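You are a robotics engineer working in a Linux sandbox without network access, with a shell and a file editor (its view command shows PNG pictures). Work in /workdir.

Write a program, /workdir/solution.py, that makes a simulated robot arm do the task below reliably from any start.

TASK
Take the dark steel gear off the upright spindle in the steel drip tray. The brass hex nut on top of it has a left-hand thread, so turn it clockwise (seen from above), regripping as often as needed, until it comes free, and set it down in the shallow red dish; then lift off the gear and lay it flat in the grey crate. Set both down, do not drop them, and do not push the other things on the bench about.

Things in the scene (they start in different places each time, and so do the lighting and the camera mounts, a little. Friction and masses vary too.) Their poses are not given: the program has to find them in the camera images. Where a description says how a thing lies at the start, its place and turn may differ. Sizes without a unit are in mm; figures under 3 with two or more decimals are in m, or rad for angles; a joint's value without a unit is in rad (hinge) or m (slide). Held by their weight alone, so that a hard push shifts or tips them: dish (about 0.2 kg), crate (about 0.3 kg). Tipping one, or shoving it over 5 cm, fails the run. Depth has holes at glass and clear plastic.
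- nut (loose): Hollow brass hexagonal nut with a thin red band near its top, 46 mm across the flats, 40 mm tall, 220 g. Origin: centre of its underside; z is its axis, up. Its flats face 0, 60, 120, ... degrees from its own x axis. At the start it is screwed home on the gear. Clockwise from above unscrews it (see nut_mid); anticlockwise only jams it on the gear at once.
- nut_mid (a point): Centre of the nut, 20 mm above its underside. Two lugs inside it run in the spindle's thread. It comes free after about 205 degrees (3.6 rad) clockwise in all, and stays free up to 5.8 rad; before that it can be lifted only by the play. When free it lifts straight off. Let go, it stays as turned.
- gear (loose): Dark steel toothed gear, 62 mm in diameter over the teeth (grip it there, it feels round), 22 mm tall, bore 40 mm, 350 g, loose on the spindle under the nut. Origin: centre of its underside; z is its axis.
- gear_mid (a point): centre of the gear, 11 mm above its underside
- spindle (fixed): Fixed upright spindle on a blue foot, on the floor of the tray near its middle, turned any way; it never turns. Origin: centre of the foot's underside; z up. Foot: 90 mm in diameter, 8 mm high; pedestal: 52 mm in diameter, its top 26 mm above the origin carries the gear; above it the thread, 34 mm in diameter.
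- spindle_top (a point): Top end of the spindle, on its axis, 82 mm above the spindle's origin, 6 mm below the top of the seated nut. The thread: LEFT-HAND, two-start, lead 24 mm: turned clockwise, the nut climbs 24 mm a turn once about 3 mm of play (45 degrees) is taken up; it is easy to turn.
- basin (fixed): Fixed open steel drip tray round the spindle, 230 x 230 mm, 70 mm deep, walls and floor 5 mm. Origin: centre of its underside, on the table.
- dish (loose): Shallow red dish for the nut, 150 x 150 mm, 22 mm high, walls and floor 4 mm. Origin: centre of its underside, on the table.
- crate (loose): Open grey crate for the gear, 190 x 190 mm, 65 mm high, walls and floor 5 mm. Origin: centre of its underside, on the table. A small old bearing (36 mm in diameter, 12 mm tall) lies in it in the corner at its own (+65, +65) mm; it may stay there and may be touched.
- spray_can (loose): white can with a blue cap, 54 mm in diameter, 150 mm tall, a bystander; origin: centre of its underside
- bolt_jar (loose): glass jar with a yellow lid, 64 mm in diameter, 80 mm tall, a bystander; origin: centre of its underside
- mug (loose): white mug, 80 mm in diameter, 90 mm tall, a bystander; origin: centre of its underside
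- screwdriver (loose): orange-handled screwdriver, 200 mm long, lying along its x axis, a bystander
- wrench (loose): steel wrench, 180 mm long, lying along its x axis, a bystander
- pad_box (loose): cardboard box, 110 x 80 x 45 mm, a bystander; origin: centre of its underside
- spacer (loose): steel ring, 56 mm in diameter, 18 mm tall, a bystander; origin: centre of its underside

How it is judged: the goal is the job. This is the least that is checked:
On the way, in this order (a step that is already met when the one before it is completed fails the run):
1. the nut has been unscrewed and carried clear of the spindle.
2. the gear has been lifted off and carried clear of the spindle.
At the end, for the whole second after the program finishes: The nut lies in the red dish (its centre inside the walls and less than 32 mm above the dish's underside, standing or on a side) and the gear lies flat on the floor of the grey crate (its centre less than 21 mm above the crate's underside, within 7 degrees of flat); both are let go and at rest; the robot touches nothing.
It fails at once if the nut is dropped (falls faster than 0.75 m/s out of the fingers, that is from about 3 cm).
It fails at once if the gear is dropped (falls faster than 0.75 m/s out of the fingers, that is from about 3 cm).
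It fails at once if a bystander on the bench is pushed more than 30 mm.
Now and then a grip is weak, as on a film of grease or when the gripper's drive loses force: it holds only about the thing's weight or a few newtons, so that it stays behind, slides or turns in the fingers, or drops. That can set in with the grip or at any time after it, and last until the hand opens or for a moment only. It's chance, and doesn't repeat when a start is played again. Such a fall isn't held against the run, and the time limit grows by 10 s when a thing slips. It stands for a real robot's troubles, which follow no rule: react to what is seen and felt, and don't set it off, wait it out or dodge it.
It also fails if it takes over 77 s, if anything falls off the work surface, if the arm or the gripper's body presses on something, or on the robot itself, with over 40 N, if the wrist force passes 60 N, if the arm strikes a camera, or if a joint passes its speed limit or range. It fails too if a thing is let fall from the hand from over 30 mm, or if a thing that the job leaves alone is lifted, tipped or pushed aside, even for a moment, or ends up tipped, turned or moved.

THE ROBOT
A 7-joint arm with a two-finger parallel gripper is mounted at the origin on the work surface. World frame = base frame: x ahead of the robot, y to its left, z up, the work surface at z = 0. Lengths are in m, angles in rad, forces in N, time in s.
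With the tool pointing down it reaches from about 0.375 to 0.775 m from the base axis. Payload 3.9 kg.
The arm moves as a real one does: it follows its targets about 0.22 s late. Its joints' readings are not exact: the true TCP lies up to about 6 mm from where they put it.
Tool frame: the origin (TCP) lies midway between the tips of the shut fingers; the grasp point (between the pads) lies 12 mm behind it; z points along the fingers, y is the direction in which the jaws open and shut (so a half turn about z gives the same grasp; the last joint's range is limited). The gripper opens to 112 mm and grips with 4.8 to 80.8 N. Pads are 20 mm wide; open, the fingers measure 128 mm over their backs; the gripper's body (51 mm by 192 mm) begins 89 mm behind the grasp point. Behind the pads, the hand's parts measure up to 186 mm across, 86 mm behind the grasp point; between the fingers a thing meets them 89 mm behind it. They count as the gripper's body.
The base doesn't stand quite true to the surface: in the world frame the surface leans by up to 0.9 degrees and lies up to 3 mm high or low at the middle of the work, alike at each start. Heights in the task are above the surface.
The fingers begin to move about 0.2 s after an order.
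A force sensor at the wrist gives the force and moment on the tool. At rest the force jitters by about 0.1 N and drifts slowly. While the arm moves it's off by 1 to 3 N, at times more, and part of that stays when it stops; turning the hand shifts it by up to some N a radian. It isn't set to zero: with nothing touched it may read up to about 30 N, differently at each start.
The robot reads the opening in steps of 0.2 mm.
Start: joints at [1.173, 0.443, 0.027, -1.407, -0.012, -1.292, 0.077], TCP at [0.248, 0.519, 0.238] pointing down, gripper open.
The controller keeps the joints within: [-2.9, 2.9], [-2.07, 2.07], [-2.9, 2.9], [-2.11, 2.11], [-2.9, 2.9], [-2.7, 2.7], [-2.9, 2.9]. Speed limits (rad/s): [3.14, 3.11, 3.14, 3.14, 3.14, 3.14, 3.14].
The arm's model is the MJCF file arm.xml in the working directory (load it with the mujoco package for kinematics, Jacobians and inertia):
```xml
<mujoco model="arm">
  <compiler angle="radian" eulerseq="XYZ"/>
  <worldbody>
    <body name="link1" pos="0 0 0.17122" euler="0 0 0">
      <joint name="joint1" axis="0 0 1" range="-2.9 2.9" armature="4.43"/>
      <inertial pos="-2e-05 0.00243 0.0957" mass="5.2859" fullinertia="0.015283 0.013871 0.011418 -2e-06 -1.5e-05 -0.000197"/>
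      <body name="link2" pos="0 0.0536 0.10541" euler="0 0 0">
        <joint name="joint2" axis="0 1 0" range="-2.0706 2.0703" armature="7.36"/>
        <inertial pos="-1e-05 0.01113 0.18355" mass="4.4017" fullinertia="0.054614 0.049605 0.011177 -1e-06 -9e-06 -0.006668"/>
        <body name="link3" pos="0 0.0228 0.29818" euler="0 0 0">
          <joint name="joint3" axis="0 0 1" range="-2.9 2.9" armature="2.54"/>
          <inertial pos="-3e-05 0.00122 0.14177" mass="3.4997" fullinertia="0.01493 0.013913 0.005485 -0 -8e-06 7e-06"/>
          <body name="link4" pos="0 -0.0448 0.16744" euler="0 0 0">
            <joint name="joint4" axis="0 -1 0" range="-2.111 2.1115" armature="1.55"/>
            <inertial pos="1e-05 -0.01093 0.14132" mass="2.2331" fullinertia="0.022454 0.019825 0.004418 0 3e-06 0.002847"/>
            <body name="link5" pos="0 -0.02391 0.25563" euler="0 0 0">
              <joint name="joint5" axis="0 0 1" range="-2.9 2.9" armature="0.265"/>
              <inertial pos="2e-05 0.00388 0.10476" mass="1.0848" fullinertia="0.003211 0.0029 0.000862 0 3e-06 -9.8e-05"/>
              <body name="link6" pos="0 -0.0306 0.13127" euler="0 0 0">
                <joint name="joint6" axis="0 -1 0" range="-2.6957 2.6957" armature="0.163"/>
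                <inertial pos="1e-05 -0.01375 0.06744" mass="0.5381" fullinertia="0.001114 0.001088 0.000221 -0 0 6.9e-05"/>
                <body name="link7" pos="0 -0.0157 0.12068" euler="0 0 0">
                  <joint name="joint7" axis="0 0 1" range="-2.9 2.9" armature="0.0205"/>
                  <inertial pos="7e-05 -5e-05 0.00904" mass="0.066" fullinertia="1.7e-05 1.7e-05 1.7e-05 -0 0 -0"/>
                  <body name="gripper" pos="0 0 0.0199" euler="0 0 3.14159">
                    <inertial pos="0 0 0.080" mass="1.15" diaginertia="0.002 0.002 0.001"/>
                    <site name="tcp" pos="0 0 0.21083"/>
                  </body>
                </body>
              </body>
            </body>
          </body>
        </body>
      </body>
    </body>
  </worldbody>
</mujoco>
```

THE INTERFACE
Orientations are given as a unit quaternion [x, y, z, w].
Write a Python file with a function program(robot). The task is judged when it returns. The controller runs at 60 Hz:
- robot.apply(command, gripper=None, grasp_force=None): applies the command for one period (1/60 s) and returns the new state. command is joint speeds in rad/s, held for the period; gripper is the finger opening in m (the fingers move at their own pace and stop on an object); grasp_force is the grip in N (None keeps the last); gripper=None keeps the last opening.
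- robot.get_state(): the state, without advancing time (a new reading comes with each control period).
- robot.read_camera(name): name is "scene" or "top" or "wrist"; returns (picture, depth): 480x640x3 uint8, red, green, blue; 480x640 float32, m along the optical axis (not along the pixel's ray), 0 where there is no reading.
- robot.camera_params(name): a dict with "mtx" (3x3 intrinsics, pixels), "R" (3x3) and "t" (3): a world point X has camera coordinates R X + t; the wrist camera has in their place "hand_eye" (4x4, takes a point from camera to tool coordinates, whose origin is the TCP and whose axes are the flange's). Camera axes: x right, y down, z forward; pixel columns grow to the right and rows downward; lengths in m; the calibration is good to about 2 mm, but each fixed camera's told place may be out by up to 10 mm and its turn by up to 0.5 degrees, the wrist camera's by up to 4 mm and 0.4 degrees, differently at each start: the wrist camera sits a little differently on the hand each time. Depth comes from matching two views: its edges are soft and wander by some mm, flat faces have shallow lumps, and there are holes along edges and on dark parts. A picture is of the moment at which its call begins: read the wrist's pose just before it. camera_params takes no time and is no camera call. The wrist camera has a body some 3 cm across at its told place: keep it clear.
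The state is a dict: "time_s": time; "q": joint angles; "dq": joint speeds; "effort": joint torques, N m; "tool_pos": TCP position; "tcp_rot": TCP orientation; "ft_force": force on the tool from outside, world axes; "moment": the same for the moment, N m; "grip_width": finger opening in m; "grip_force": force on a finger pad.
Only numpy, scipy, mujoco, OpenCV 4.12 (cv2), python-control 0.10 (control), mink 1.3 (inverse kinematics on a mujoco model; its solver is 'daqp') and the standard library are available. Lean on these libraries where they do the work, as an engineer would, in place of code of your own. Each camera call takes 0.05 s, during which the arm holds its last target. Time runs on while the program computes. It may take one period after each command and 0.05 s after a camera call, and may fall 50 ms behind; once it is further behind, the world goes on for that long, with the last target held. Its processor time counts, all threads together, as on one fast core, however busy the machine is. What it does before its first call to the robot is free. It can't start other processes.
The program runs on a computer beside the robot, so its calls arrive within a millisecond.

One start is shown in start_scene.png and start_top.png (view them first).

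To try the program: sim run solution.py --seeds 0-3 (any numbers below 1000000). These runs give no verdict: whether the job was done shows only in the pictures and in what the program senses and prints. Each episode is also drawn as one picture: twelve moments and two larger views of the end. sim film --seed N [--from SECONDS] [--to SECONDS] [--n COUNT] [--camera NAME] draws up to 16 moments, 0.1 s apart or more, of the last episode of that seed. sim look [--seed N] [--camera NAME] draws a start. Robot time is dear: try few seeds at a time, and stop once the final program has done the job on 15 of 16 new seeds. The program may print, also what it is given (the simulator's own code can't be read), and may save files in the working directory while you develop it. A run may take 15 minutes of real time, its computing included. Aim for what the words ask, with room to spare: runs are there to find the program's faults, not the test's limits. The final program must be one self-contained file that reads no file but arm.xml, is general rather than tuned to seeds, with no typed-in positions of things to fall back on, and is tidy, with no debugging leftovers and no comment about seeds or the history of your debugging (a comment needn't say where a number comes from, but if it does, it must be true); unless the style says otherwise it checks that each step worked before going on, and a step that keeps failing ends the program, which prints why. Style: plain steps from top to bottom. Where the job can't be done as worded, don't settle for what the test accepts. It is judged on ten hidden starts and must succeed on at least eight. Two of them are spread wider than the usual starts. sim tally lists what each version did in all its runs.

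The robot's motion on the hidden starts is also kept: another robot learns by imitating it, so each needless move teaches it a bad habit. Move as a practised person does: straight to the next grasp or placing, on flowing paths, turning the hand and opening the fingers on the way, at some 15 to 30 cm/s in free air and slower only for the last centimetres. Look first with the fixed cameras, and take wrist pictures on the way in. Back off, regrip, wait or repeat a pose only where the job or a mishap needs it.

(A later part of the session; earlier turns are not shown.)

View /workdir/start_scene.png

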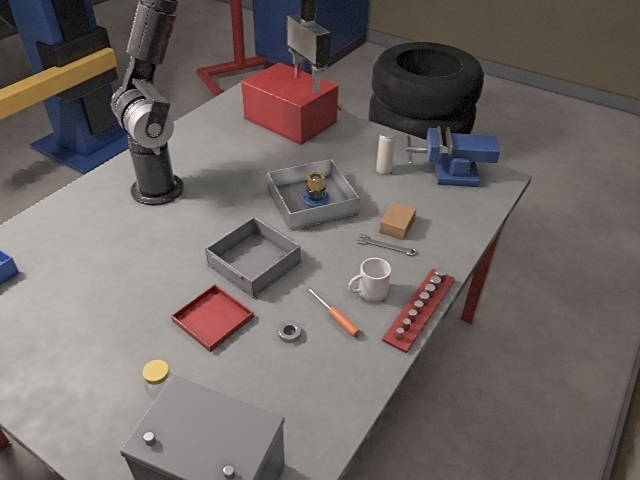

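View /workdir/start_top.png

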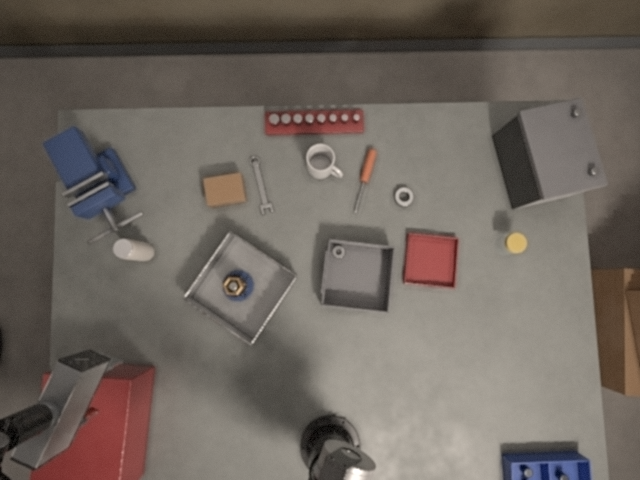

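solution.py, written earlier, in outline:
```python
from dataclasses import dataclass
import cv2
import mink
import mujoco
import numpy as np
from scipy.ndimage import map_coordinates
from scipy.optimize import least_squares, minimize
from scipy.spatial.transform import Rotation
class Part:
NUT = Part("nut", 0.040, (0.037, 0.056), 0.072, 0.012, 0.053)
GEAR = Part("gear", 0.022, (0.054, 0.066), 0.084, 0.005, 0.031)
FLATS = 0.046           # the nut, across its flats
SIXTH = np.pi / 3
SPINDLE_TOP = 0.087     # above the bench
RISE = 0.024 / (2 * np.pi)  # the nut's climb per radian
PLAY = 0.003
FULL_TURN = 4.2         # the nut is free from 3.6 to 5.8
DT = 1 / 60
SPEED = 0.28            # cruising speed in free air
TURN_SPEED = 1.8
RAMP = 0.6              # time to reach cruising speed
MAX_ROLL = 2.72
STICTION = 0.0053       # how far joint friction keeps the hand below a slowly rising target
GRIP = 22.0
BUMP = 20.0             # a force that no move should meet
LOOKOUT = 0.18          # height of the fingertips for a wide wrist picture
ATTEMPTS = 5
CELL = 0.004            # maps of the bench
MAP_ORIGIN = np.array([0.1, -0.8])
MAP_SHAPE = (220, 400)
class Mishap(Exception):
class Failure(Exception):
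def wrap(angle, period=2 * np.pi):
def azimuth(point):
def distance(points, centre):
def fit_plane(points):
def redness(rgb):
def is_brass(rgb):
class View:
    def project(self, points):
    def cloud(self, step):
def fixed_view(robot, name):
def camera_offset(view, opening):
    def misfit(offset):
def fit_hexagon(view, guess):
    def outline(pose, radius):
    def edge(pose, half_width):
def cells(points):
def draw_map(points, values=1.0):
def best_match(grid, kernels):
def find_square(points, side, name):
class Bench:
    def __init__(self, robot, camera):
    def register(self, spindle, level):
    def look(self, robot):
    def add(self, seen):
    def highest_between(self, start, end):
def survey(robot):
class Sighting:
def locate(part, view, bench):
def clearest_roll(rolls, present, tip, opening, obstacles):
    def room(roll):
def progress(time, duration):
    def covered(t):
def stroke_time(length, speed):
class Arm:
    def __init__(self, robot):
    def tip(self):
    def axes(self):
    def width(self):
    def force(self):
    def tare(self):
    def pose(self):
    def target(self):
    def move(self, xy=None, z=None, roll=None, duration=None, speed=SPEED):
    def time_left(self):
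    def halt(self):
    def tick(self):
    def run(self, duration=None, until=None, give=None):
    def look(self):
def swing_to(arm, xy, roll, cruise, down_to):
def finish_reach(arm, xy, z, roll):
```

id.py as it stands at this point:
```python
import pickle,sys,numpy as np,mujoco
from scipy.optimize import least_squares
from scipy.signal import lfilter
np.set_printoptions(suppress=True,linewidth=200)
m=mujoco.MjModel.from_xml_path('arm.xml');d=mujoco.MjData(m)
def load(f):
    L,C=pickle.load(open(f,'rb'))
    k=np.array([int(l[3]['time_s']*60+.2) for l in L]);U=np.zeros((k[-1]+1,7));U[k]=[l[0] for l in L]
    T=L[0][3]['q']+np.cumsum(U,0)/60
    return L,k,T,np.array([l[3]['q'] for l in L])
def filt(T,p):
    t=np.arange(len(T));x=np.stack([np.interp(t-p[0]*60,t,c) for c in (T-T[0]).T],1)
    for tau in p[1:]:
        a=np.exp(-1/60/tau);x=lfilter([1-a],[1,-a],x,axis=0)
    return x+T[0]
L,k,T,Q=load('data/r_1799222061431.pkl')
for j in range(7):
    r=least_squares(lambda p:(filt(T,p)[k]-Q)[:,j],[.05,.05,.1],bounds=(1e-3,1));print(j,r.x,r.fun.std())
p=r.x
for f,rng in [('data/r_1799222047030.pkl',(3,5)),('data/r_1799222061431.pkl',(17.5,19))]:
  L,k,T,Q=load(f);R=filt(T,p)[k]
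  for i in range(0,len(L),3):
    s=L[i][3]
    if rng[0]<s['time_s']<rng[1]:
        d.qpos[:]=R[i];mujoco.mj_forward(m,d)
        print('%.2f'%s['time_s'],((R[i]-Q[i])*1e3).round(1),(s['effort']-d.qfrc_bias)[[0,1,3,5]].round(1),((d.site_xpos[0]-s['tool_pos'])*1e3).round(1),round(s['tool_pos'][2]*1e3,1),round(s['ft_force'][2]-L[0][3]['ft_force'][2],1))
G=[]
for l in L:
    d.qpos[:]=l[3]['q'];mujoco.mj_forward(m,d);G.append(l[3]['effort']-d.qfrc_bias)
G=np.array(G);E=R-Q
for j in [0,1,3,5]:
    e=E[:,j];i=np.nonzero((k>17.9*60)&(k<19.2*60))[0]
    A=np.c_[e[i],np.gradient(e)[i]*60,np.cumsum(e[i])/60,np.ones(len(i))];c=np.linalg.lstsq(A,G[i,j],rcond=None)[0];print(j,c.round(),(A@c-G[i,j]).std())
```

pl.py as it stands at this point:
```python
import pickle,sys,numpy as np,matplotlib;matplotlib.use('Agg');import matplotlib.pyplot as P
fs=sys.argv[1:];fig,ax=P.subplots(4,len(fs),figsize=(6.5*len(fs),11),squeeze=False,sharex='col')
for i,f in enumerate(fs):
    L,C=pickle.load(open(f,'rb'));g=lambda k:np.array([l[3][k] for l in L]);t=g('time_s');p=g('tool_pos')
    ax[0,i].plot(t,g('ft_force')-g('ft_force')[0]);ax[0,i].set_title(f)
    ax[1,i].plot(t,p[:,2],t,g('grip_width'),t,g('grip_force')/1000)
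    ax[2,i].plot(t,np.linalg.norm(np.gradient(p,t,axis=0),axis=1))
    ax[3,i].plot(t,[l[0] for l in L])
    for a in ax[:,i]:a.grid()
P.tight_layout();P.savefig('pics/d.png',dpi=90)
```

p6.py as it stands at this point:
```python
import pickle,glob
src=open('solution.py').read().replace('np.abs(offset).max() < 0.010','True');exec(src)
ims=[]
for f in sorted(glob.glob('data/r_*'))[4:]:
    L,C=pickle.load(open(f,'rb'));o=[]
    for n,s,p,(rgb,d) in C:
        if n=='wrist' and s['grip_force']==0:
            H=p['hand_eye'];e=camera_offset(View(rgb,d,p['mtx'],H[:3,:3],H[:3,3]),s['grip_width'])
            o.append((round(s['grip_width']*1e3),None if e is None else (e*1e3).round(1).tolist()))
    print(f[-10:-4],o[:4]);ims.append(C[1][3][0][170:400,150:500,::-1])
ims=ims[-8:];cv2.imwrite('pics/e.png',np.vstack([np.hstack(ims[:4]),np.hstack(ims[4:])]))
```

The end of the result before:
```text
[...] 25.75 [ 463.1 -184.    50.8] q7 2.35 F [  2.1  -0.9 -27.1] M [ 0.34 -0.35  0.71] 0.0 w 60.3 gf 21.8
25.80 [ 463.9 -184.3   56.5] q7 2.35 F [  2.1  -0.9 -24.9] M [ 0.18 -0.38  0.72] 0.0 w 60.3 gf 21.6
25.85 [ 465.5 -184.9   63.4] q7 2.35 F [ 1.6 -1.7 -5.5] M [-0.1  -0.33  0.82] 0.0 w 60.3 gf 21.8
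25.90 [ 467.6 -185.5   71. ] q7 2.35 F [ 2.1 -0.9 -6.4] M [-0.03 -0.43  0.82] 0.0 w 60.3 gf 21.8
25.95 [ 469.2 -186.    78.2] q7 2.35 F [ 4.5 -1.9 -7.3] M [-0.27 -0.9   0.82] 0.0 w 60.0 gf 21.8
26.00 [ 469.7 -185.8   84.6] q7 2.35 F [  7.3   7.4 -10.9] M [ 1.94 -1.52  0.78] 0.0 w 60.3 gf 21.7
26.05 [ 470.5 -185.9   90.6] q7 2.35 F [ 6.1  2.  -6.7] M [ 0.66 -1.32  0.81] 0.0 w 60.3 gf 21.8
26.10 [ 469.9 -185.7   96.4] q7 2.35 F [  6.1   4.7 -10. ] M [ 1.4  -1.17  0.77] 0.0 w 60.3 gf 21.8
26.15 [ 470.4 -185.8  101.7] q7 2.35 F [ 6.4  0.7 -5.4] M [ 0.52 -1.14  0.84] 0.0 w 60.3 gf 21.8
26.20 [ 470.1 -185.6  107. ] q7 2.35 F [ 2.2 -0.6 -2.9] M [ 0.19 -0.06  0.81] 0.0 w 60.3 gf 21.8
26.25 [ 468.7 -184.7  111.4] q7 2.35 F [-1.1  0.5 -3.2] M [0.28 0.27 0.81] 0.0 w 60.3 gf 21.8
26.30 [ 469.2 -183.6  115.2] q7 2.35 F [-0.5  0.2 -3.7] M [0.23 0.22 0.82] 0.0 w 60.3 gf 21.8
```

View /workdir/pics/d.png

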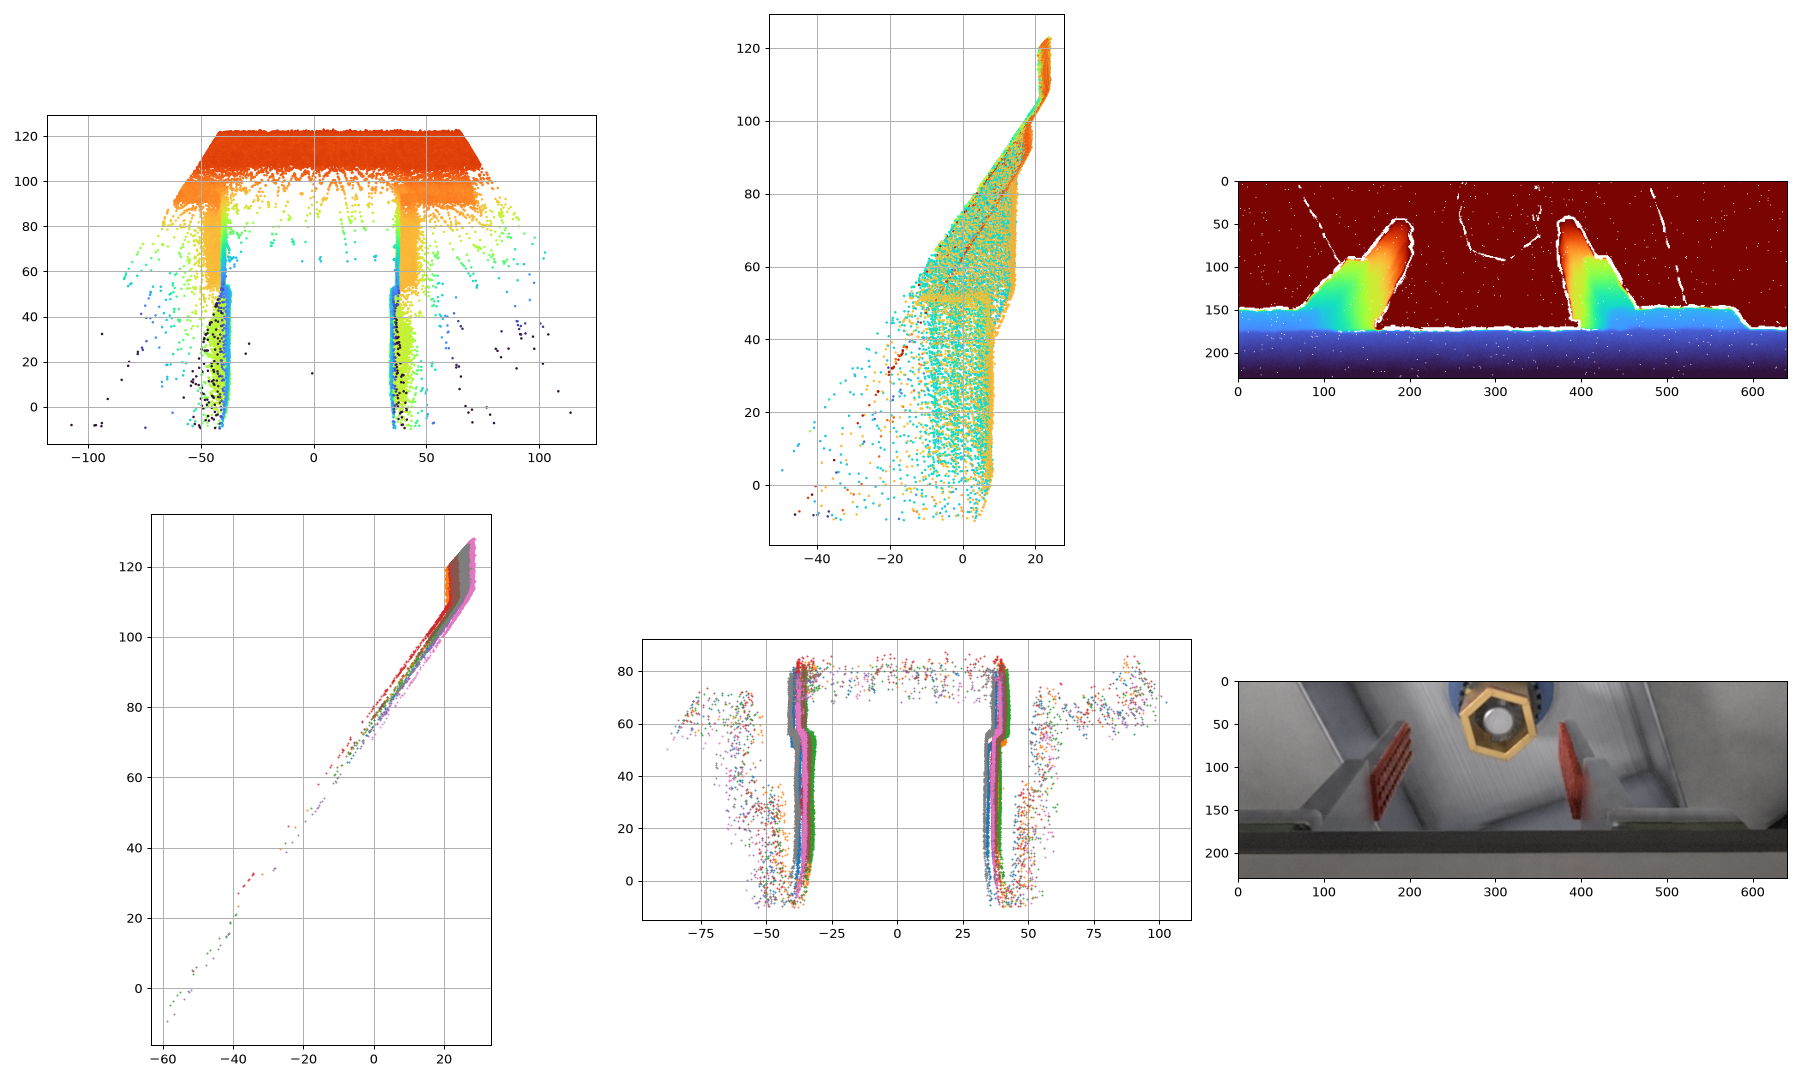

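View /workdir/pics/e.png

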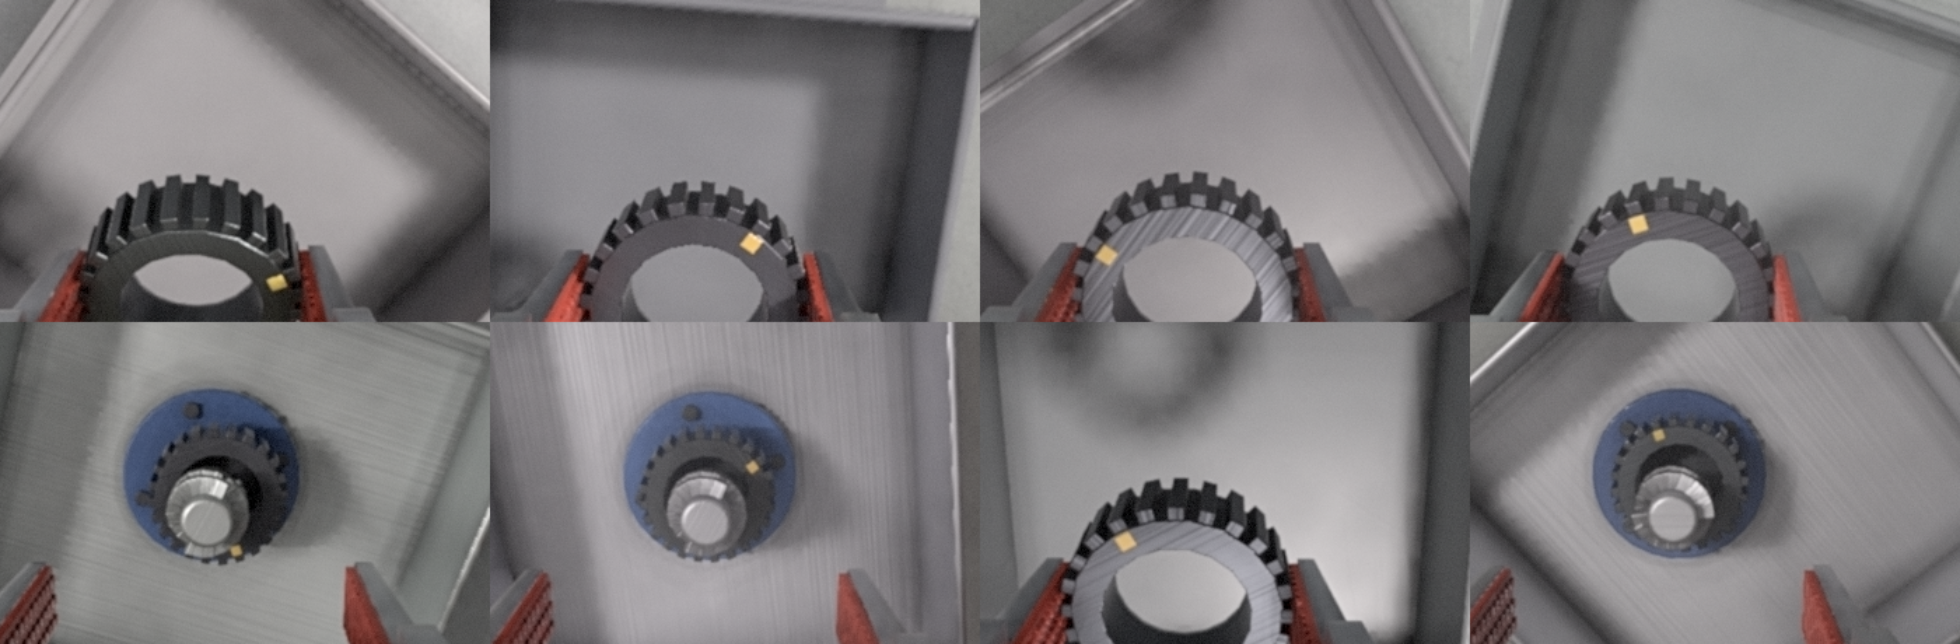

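```bash
cd /workdir; cat > p8.py <<'E'
import pickle,glob
from solution import *
np.set_printoptions(suppress=True,linewidth=200,precision=1)
for f in sorted(glob.glob('data/r_*'))[4:]:
    L,C=pickle.load(open(f,'rb'));o=[]
    for n,s,p,(rgb,d) in [c for c in C if c[0]=='wrist' and c[1]['grip_force']==0][:3]:
        H=p['hand_eye'];V=View(rgb,d,p['mtx'],H[:3,:3],H[:3,3]);X,c=V.cloud(1);w=s['grip_width']
        X=X[(X[:,2]<-.008)&(X[:,2]>-.075)&(abs(X[:,0])<.025)&(abs(abs(X[:,1])-w/2)<.016)]
        pad=X[(X[:,2]>-.042)]
        mid=pad[abs(pad[:,0])<.004];l,r=np.median(mid[mid[:,1]<0,1]),np.median(mid[mid[:,1]>0,1])
        ey=-(l+r)/2;out=abs(X[:,1]+ey)-(r-l)/2
        side=X[(out>.003)&(out<.006)&(X[:,2]>-.040)&(X[:,0]>0)];ex=.01-np.median(side[:,0])
        st=X[(out>.001)&(out<.002)&(abs(X[:,0]+ex)<.006)&(abs(X[:,2]+.054)<.012)]
        o.append(np.array([ex*1e3,ey*1e3,-54-np.median(st[:,2])*1e3,((r-l)/w-1)*100,len(st)]))
        if len(o)==1:e=camera_offset(V,w)
    print(f[-10:-4],*o,e if e is None else e*1e3)
E
python p8.py
cat > id3.py <<'E'
exec(open('id.py').read().split("L,k,T,Q=load")[0])
import matplotlib;matplotlib.use('Agg');import matplotlib.pyplot as P
L,k,T,Q=load('data/r_1799222335768.pkl')
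r=least_squares(lambda p:(filt(T,p)[k]-Q)[:,6],[.05,.05,.1],bounds=(1e-3,1));print(r.x)
Rf=filt(T,r.x);R=Rf[k];V=np.gradient(Rf,axis=0)[k]*60;G=[]
for l in L:
    d.qpos[:]=l[3]['q'];mujoco.mj_forward(m,d);G.append(l[3]['effort']-d.qfrc_bias)
G=np.array(G);dq=np.array([l[3]['dq'] for l in L]);t=k/60
fig,ax=P.subplots(3,1,figsize=(20,13))
for a,j,kp in zip(ax,[1,3,5],[3700,1700,330]):
    a.plot(t,G[:,j],label='tau');a.plot(t,G[:,j]-kp*(R-Q)[:,j],label='tau-kp e');a.plot(t,V[:,j]*kp/40,label='vref');a.plot(t,dq[:,j]*kp/40,label='v');a.grid();a.legend();a.set_xlim(4,23)
P.tight_layout();P.savefig('pics/d.png',dpi=90)
E
python id3.py
```

View /workdir/pics/d.png

```text
047030 [  1.8   1.5   0.6  -0.1 260. ] [1.8 1.7 6.4]
061431 [  2.5  -2.1   2.9   0.7 514. ] [  2.6  -2.1   1.9   0.7 464. ] [  2.5  -2.1   2.6   0.6 500. ] [ 2.3 -1.7  6.8]
249672 [  1.9   1.4   0.6  -0.5 275. ] [  1.9   1.5   0.5  -0.5 284. ] [  1.8   1.6   0.5  -0.3 351. ] [2.2 1.8 6. ]
249994 [  3.3  -2.1  -0.5   0.7 300. ] [  3.2  -2.1  -0.5   0.6 276. ] [  3.3  -1.8  -0.6   0.5 253. ] [ 3.6 -1.5  3.1]
252307 [  0.3  -1.    3.2  -0.  532. ] [  0.2  -1.1   2.   -0.3 321. ] [  0.   -1.1   2.    0.2 284. ] [ 0.4 -0.9  5.6]
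332733 [  2.5   1.7  -1.4   0.5 336. ] [  2.7   1.5  -1.5   0.4 316. ] [  2.5   1.5  -1.8   0.2 269. ] [2.4 1.6 3.9]
333137 [  3.6  -2.4  -1.5  -0.2 259. ] [  3.4  -2.3  -1.3  -0.2 256. ] [  3.3  -2.5  -1.2  -0.  277. ] [ 3.1 -2.3  4.9]
335768 [  0.2  -3.2   2.   -0.3 250. ] [  0.1  -3.3   2.    0.1 236. ] [  0.2  -3.1   1.9  -0.3 262. ] [-0.7 -2.8  9.6]
362308 [  2.4  -0.3   1.7  -0.2 291. ] [  2.5  -0.3   2.3   0.4 371. ] [  2.7  -0.2   1.9   0.2 269. ] None
368473 [ -0.5  -0.6   2.4   0.7 374. ] [ -0.5  -0.6   2.1   0.8 298. ] [ -0.7  -0.6   2.7   0.6 437. ] [-0.2 -0.5  7.2]
371444 [  1.6  -1.8   3.1  -0.4 515. ] [  1.4  -1.7   4.   -0.3 574. ] [  1.5  -1.7   1.8  -0.1 390. ] None
382905 [ -2.3  -0.4   2.7  -0.5 256. ] [ -2.3  -0.3   3.1  -0.3 349. ] [ -2.4  -0.6   3.    0.3 341. ] [-2.  -0.3  7.4]
384459 [  0.1   2.7   2.4  -0.1 291. ] [  0.    2.6   2.7   0.2 274. ] [  0.1   2.9   2.6  -0.4 358. ] None
[0.04920933 0.05894717 0.12619932]
```

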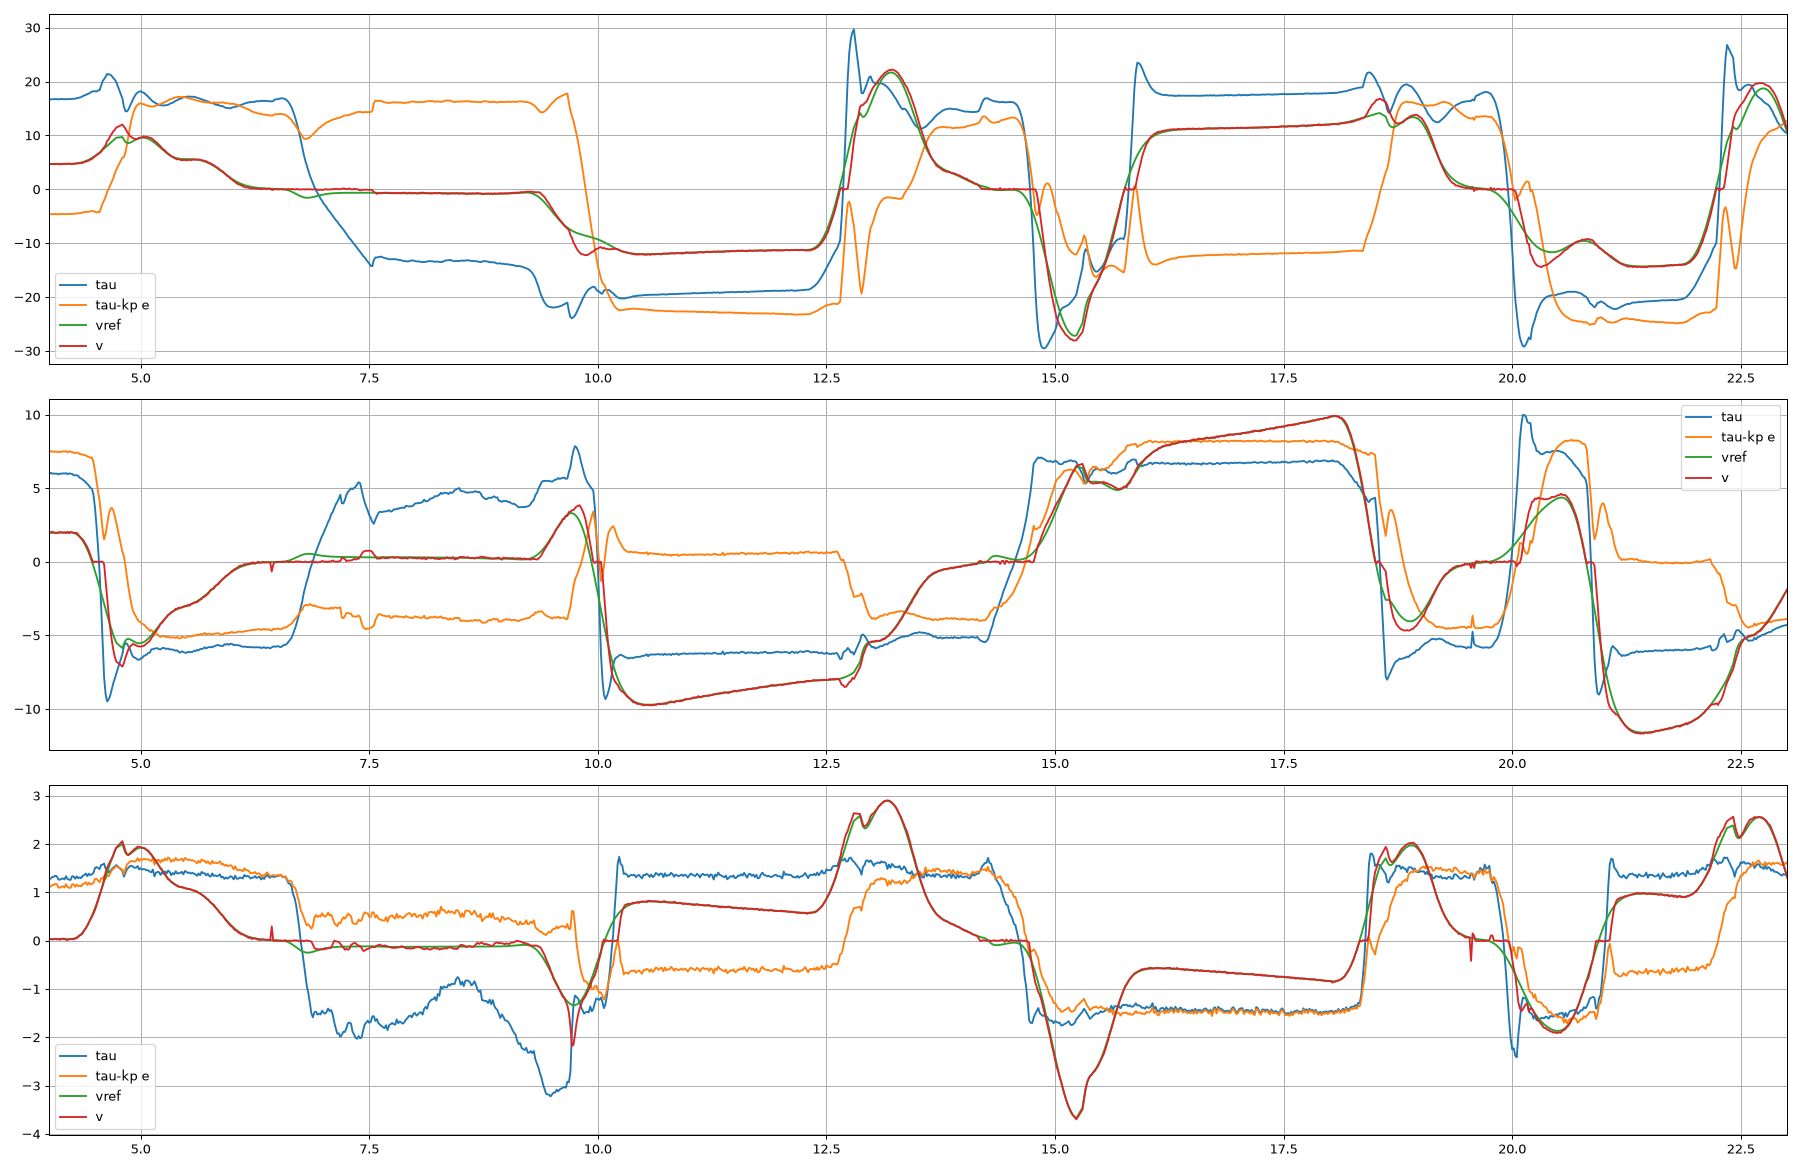

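```bash
cd /workdir; cat > id4.py <<'E'
exec(open('id.py').read().split("L,k,T,Q=load")[0])
import glob
from solution import progress,stroke_time
FP=[.0492,.059,.1262];rows={j:[] for j in (1,3,5)};cases=[]
for f in sorted(glob.glob('data/r_*'))[5:]:
    L,k,T,Q=load(f);R=filt(T,FP)[k];gf=np.array([l[3]['grip_force'] for l in L]);w=np.array([l[3]['grip_width'] for l in L])
    i0=np.nonzero((gf>12)&(w>.055))[0][0];i=np.arange(i0-10,i0+45);G=[]
    for n in i:
        d.qpos[:]=Q[n];mujoco.mj_forward(m,d);G.append(L[n][3]['effort']-d.qfrc_bias)
    G=np.array(G);E=(R-Q)[i];cases.append((Q[i0],G[10],G[-1]));o=[]
    for j in rows:
        e=E[:,j];A=np.c_[e,np.gradient(e)*60,np.cumsum(e)/60,np.ones(len(i))];c=np.linalg.lstsq(A,G[:,j],rcond=None)[0];rows[j].append(c[:3]);o+=[*c[:3].round(),round(G[10,j],1),round(G[-1,j],1)]
    print(np.array(o))
K=np.array([np.median(rows[j],0) for j in rows]);print(K)
J3=[1,3,5];Fc=np.array([16.5,6,1.35])
def sim(q0,B,Ti,ramp=.08,lead=0,speed=.12):
    d.qpos[:]=q0;mujoco.mj_forward(m,d);M=np.zeros((7,7));mujoco.mj_fullM(m,M,d.qM) if hasattr(d,'qM') else None;M=M[np.ix_(J3,J3)]
    jp=np.zeros((3,7));jr=jp.copy();mujoco.mj_jacSite(m,d,jp,jr,0);u=np.r_[d.site_xpos[0][:2],0];u/=np.linalg.norm(u);ax=jr[:,1]
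    J=np.array([u@jp[:,J3],jp[2,J3],ax@jr[:,J3]]);up=np.linalg.solve(J,[0,1,0])
    h=.001;I=-np.sign(up)*Fc;q=np.zeros(3);v=q.copy();a=q.copy();b=q.copy();D=stroke_time(.09,speed);out=[]
    for n in range(1300):
        t=n*h-FP[0];Tg=up*.09*progress(t-lead,D)+np.sign(up)*B*np.clip(t/ramp,0,1)*np.exp(-max(t-ramp,0)/Ti)
        a+=h*(Tg-a)/FP[1];bv=(a-b)/FP[2];b+=h*bv;e=b-q
        if abs(bv).max()<.35:I=I+K[:,2]*e*h
        tau=K[:,0]*e+K[:,1]*(bv-v)+I+J[1]*(-3.4 if J[1]@q>1e-4 else 0)
        vf=v+h*np.linalg.solve(M,tau);W=np.linalg.inv(M)*h;fr=np.zeros(3)
        for _ in range(8):
            for j in range(3): fr[j]=np.clip(fr[j]-(vf[j]+W[j]@fr)/W[j,j],-Fc[j],Fc[j])
        v=vf+W@fr;q+=h*v;out.append(J[:2]@q*1e3)
    out=np.array(out);return np.interp([1,3,6,10,15,25,40],np.maximum.accumulate(out[:,1]),out[:,0]).round(1)
for c in cases[:6]:
    print('none',sim(c[0],0,.1),end=' ')
    for s in (.7,.9,1.1): print(s,sim(c[0],s*2*Fc/K[:,0]*.85,.16),end=' ')
    print()
print(2*Fc/K[:,0],K[:,0]/K[:,2])
E
python id4.py
cat > p9.py <<'E'
import pickle,glob
from solution import *
np.set_printoptions(suppress=True,linewidth=200,precision=1)
def cal(V,w):
    X,c=V.cloud(1)
    X=X[(X[:,2]<-.008)&(X[:,2]>-.075)&(abs(X[:,0])<.025)&(abs(abs(X[:,1])-w/2)<.016)]
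    pad=X[(X[:,2]>-.042)]
    mid=pad[abs(pad[:,0])<.004];l,r=np.median(mid[mid[:,1]<0,1]),np.median(mid[mid[:,1]>0,1])
    ey=-(l+r)/2;out=abs(X[:,1]+ey)-(r-l)/2
    side=X[(out>.003)&(out<.006)&(X[:,2]>-.040)&(X[:,0]>0)];ex=.01-np.median(side[:,0])
    st=X[(out>.001)&(out<.002)&(abs(X[:,0]+ex)<.006)&(abs(X[:,2]+.054)<.012)]
    return np.array([ex,ey,-.055-np.median(st[:,2])])
class B:level=0
ims=[]
for f in sorted(glob.glob('data/r_*'))[5:]:
    L,C=pickle.load(open(f,'rb'));W=[c for c in C if c[0]=='wrist'];e=None
    for i,(n,s,p,(rgb,d)) in enumerate(W):
        H=p['hand_eye'];Rt=Rotation.from_quat(s['tcp_rot']).as_matrix()
        if e is None:e=cal(View(rgb,d,p['mtx'],H[:3,:3],H[:3,3]),s['grip_width'])
        V=View(rgb,d,p['mtx'],Rt@H[:3,:3],s['tool_pos']+Rt@(H[:3,3]+e))
        if i==0:
            B.spindle=s['tool_pos'][:2];top,_=see_nut(V,B);lv=top[2]-.093
            tt=np.array([l[3]['tool_pos'][:2] for l in L if l[0][6]>1.5]);print(f[-10:-4],'lv %.1f'%(lv*1e3),'turn',(tt.mean(0)-top[:2])*1e3,'toolx',Rt[:2,0])
        elif s['grip_force']==0 and distance(s['tool_pos'],top)<.03 and s['tool_pos'][2]<.17:
            P,_=V.cloud(1);r=distance(P,top);h=P[:,2]-lv
            S=P[(r<.02)&(h>.07)&(h<.1)];zt=np.percentile(S[:,2],80);S=S[S[:,2]>zt-.002]
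            Gp=P[(r<.042)&(abs(h-.053)<.012)&(r>.02)];zg=np.percentile(Gp[:,2],60);Gp=Gp[abs(Gp[:,2]-zg)<.003]
            a=np.arctan2(*(Gp[:,:2]-top[:2]).T[::-1]);bins=((a+np.pi)/(2*np.pi)*18).astype(int)%18
            ed=np.array([[np.cos(a[bins==b].mean()),np.sin(a[bins==b].mean()),1,np.percentile(distance(Gp[bins==b],top),92)] for b in range(18) if (bins==b).sum()>30])
            c=least_squares(lambda c:(ed[:,:3]@c-ed[:,3])*1e3,[0,0,.03],loss='cauchy').x
            print('    spindle',(S[:,:2].mean(0)-top[:2])*1e3,'z %.1f'%((zt-lv)*1e3),'gear',c*1e3,len(ed),'z %.1f'%((zg-lv)*1e3),'toolx',Rt[:2,0])
            g=np.mgrid[-100:100,-100:100].reshape(2,-1).T*.0005;uv=V.project(np.c_[g+top[:2],np.full(len(g),zg)]).astype(np.float32).reshape(200,200,2)
            im=cv2.resize(cv2.remap(rgb[...,::-1],uv,None,1),None,fx=1.5,fy=1.5);im=cv2.convertScaleAbs(im,alpha=1.8);cv2.circle(im,(150,150),93,(0,255,0));cv2.circle(im,(150,150),60,(0,255,0));ims.append(im)
ims=(ims+[0*ims[0]]*24)[:24];cv2.imwrite('pics/e.png',np.vstack([np.hstack(ims[i:i+6]) for i in range(0,24,6)]))
E
python p9.py
```

View /workdir/pics/e.png

```text
[ 4862.     67.  -2988.     15.7   -23.9  2506.      9.  -1148.     -5.3     8.5   360.     13.   1420.      1.5    -1.4]
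[ 3483.    262.  13318.     16.4   -20.7  1931.     58.   6042.     -4.7     7.2   342.     12.   1486.      1.5    -1.6]
[ 3431.    303.  16067.     16.5   -21.3  2223.     55.   5582.     -4.7     7.4   387.     11.   1867.      1.4    -1.6]
[ 3585.    316.  16781.     16.    -20.2  2197.     68.   6511.     -5.3     6.9   396.     13.   2003.      1.4    -1.6]
[ 3233.    324.  16879.     16.5   -26.4  2452.     10.   2686.     -5.8     7.7   393.     11.   1859.      1.4    -2.9]
[ 3309.    291.  15804.     15.5   -20.5  1869.     77.   7671.     -4.5     7.    345.     13.   1700.      1.5    -1.7]
[ 3333.    311.  16909.     16.5   -21.   2037.     78.   7633.     -5.6     7.3   380.     12.   1915.      1.3    -1.6]
[ 3459.    290.  15663.     17.2   -21.4  1966.     88.   8226.     -5.4     7.7   385.     12.   1903.      1.5    -1.6]
[ 3208.    330.  18528.     15.9   -18.7  2166.     66.   6867.     -5.7     5.6   381.     12.   1969.      1.3    -1.7]
[ 3357.    310.  17111.     16.7   -16.6  2101.     80.   7889.     -5.      6.2   377.     10.   1949.      1.5    -0.5]
[ 3157.    328.  18077.     16.4   -19.9  1991.     78.   7741.     -5.2     6.9   380.     12.   1920.      1.4    -1.7]
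[ 3376.    305.  15984.     16.9   -32.3  2022.     82.   6786.     -6.     12.5   385.     11.   1852.      1.     -2.8]
[[ 3366.31419233   307.7377477  16424.14759888]
 [ 2069.01637893    72.79243997  6826.62561308]
 [  380.65774103    11.93258928  1885.03425377]]
061431 lv 5.3 turn [-0.7 -0.4] toolx [0.4 0.9]
    spindle [ 0.  -0.6] z 85.1 gear [ 0.7 -0.7 29.3] 17 z 50.7 toolx [-0.9 -0.4]
249672 lv 4.8 turn [ 0.1 -1.1] toolx [-0.5  0.9]
    spindle [ 0.4 -0.5] z 86.3 gear [ 0.5 -0.1 29.4] 16 z 52.3 toolx [ 0.4 -0.9]
249994 lv 6.5 turn [-0.7 -0. ] toolx [0.3 1. ]
    spindle [-1.2 -0.9] z 85.8 gear [-0.1 -0.4 29.4] 17 z 51.6 toolx [-0.6 -0.8]
252307 lv 3.4 turn [-0.7 -1. ] toolx [-0.4  0.9]
    spindle [-0.2 -1.2] z 86.5 gear [ 0.3 -0.4 29.3] 16 z 52.4 toolx [-0.1 -1. ]
332733 lv 7.2 turn [-0.4  0. ] toolx [0.5 0.8]
    spindle [-0.7 -0.2] z 85.9 gear [ 0.1 -0.7 29.4] 17 z 51.8 toolx [-1.  -0.2]
333137 lv 5.2 turn [-2.   0.2] toolx [0.4 0.9]
    spindle [-0.8  0.3] z 87.7 gear [-0.8  0.5 29.1] 15 z 53.7 toolx [-0.7 -0.7]
335768 lv 6.2 turn [-1.4 -0.1] toolx [0.6 0.8]
    spindle [-1.  -0.5] z 87.7 gear [-0.9 -0.1 29.2] 16 z 53.8 toolx [-0.8 -0.6]
362308 lv 6.6 turn [-2.  2.] toolx [0.6 0.8]
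    spindle [-0.1  1.3] z 87.2 gear [ 0.6  1.1 29.4] 17 z 52.9 toolx [-1.  -0.1]
368473 lv 7.0 turn [-0.3  0.2] toolx [0.4 0.9]
    spindle [-1.1 -0.5] z 84.9 gear [-0.1 -0.9 29.3] 16 z 50.7 toolx [-0.9 -0.5]
    spindle [-0.5 -1.1] z 84.7 gear [-1.7  2.3 28.9] 16 z 50.3 toolx [-0.9 -0.5]
    spindle [-0.5 -1. ] z 84.6 gear [-2.1  2.2 28.8] 15 z 50.4 toolx [-0.9 -0.5]
    spindle [-0.4 -0.8] z 84.7 gear [-2.6  0.3 28.8] 15 z 50.2 toolx [-0.9 -0.5]
    spindle [-0.7 -0.8] z 84.6 gear [-2.7  0.8 28.7] 15 z 50.3 toolx [-0.9 -0.5]
371444 lv 2.5 turn [-0.9 -1.5] toolx [-0.3  1. ]
    spindle [-0.2 -0.8] z 87.5 gear [-0.  -0.6 29. ] 15 z 53.5 toolx [-0.4 -0.9]
382905 lv 5.8 turn [-1.2 -0.7] toolx [-0.  1.]
    spindle [-1.1 -0.7] z 86.4 gear [-0.6 -0.3 29.2] 16 z 52.4 toolx [-0.5 -0.8]
384459 lv 4.5 turn [-1.1  0.8] toolx [0. 1.]
    spindle [-0.3  0.6] z 87.3 gear [ 0.3  1.1 29.1] 15 z 53.2 toolx [-0.4 -0.9]
Traceback (most recent call last):
  File "/workdir/id4.py", line 32, in <module>
    print('none',sim(c[0],0,.1),end=' ')
                 ~~~^^^^^^^^^^^
  File "/workdir/id4.py", line 17, in sim
    d.qpos[:]=q0;mujoco.mj_forward(m,d);M=np.zeros((7,7));mujoco.mj_fullM(m,M,d.qM) if hasattr(d,'qM') else None;M=M[np.ix_(J3,J3)]
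                                                          ~~~~~~~~~~~~~~~^^^^^^^^^^
TypeError: mj_fullM(): incompatible function arguments. The following argument types are supported:
    1. (m: mujoco._structs.MjModel, d: mujoco._structs.MjData, dst: typing.Annotated[numpy.typing.NDArray[numpy.float64], "[m, n]", "flags.writeable", "flags.c_contiguous"]) -> None

Invoked with: <mujoco._structs.MjModel object at 0x7fcb44fbc4b0>, array([[0., 0., 0., 0., 0., 0., 0.],
       [0., 0., 0., 0., 0., 0., 0.],
       [0., 0., 0., 0., 0., 0., 0.],
       [0., 0., 0., 0., 0., 0., 0.],
       [0., 0., 0., 0., 0., 0., 0.],
       [0., 0., 0., 0., 0., 0., 0.],
       [0., 0., 0., 0., 0., 0., 0.]]), array([ 5.43301054,  9.26043732, -0.18163018,  3.07375008,  0.09899436,  0.59453732,  2.26554724,  0.08370938, -0.31358168,  0.02544915,  0.29401292, -0.04021992,  0.0763322 ,  0.02505437,
        0.07787628,  0.22561683, -0.01089548,  0.15368604,  0.03060272, -0.02934196,  0.01143752,  0.021517  ,  0.00000071,  0.00080154,  0.00000192, -0.00090964, -0.00000035, -0.00101743])
```

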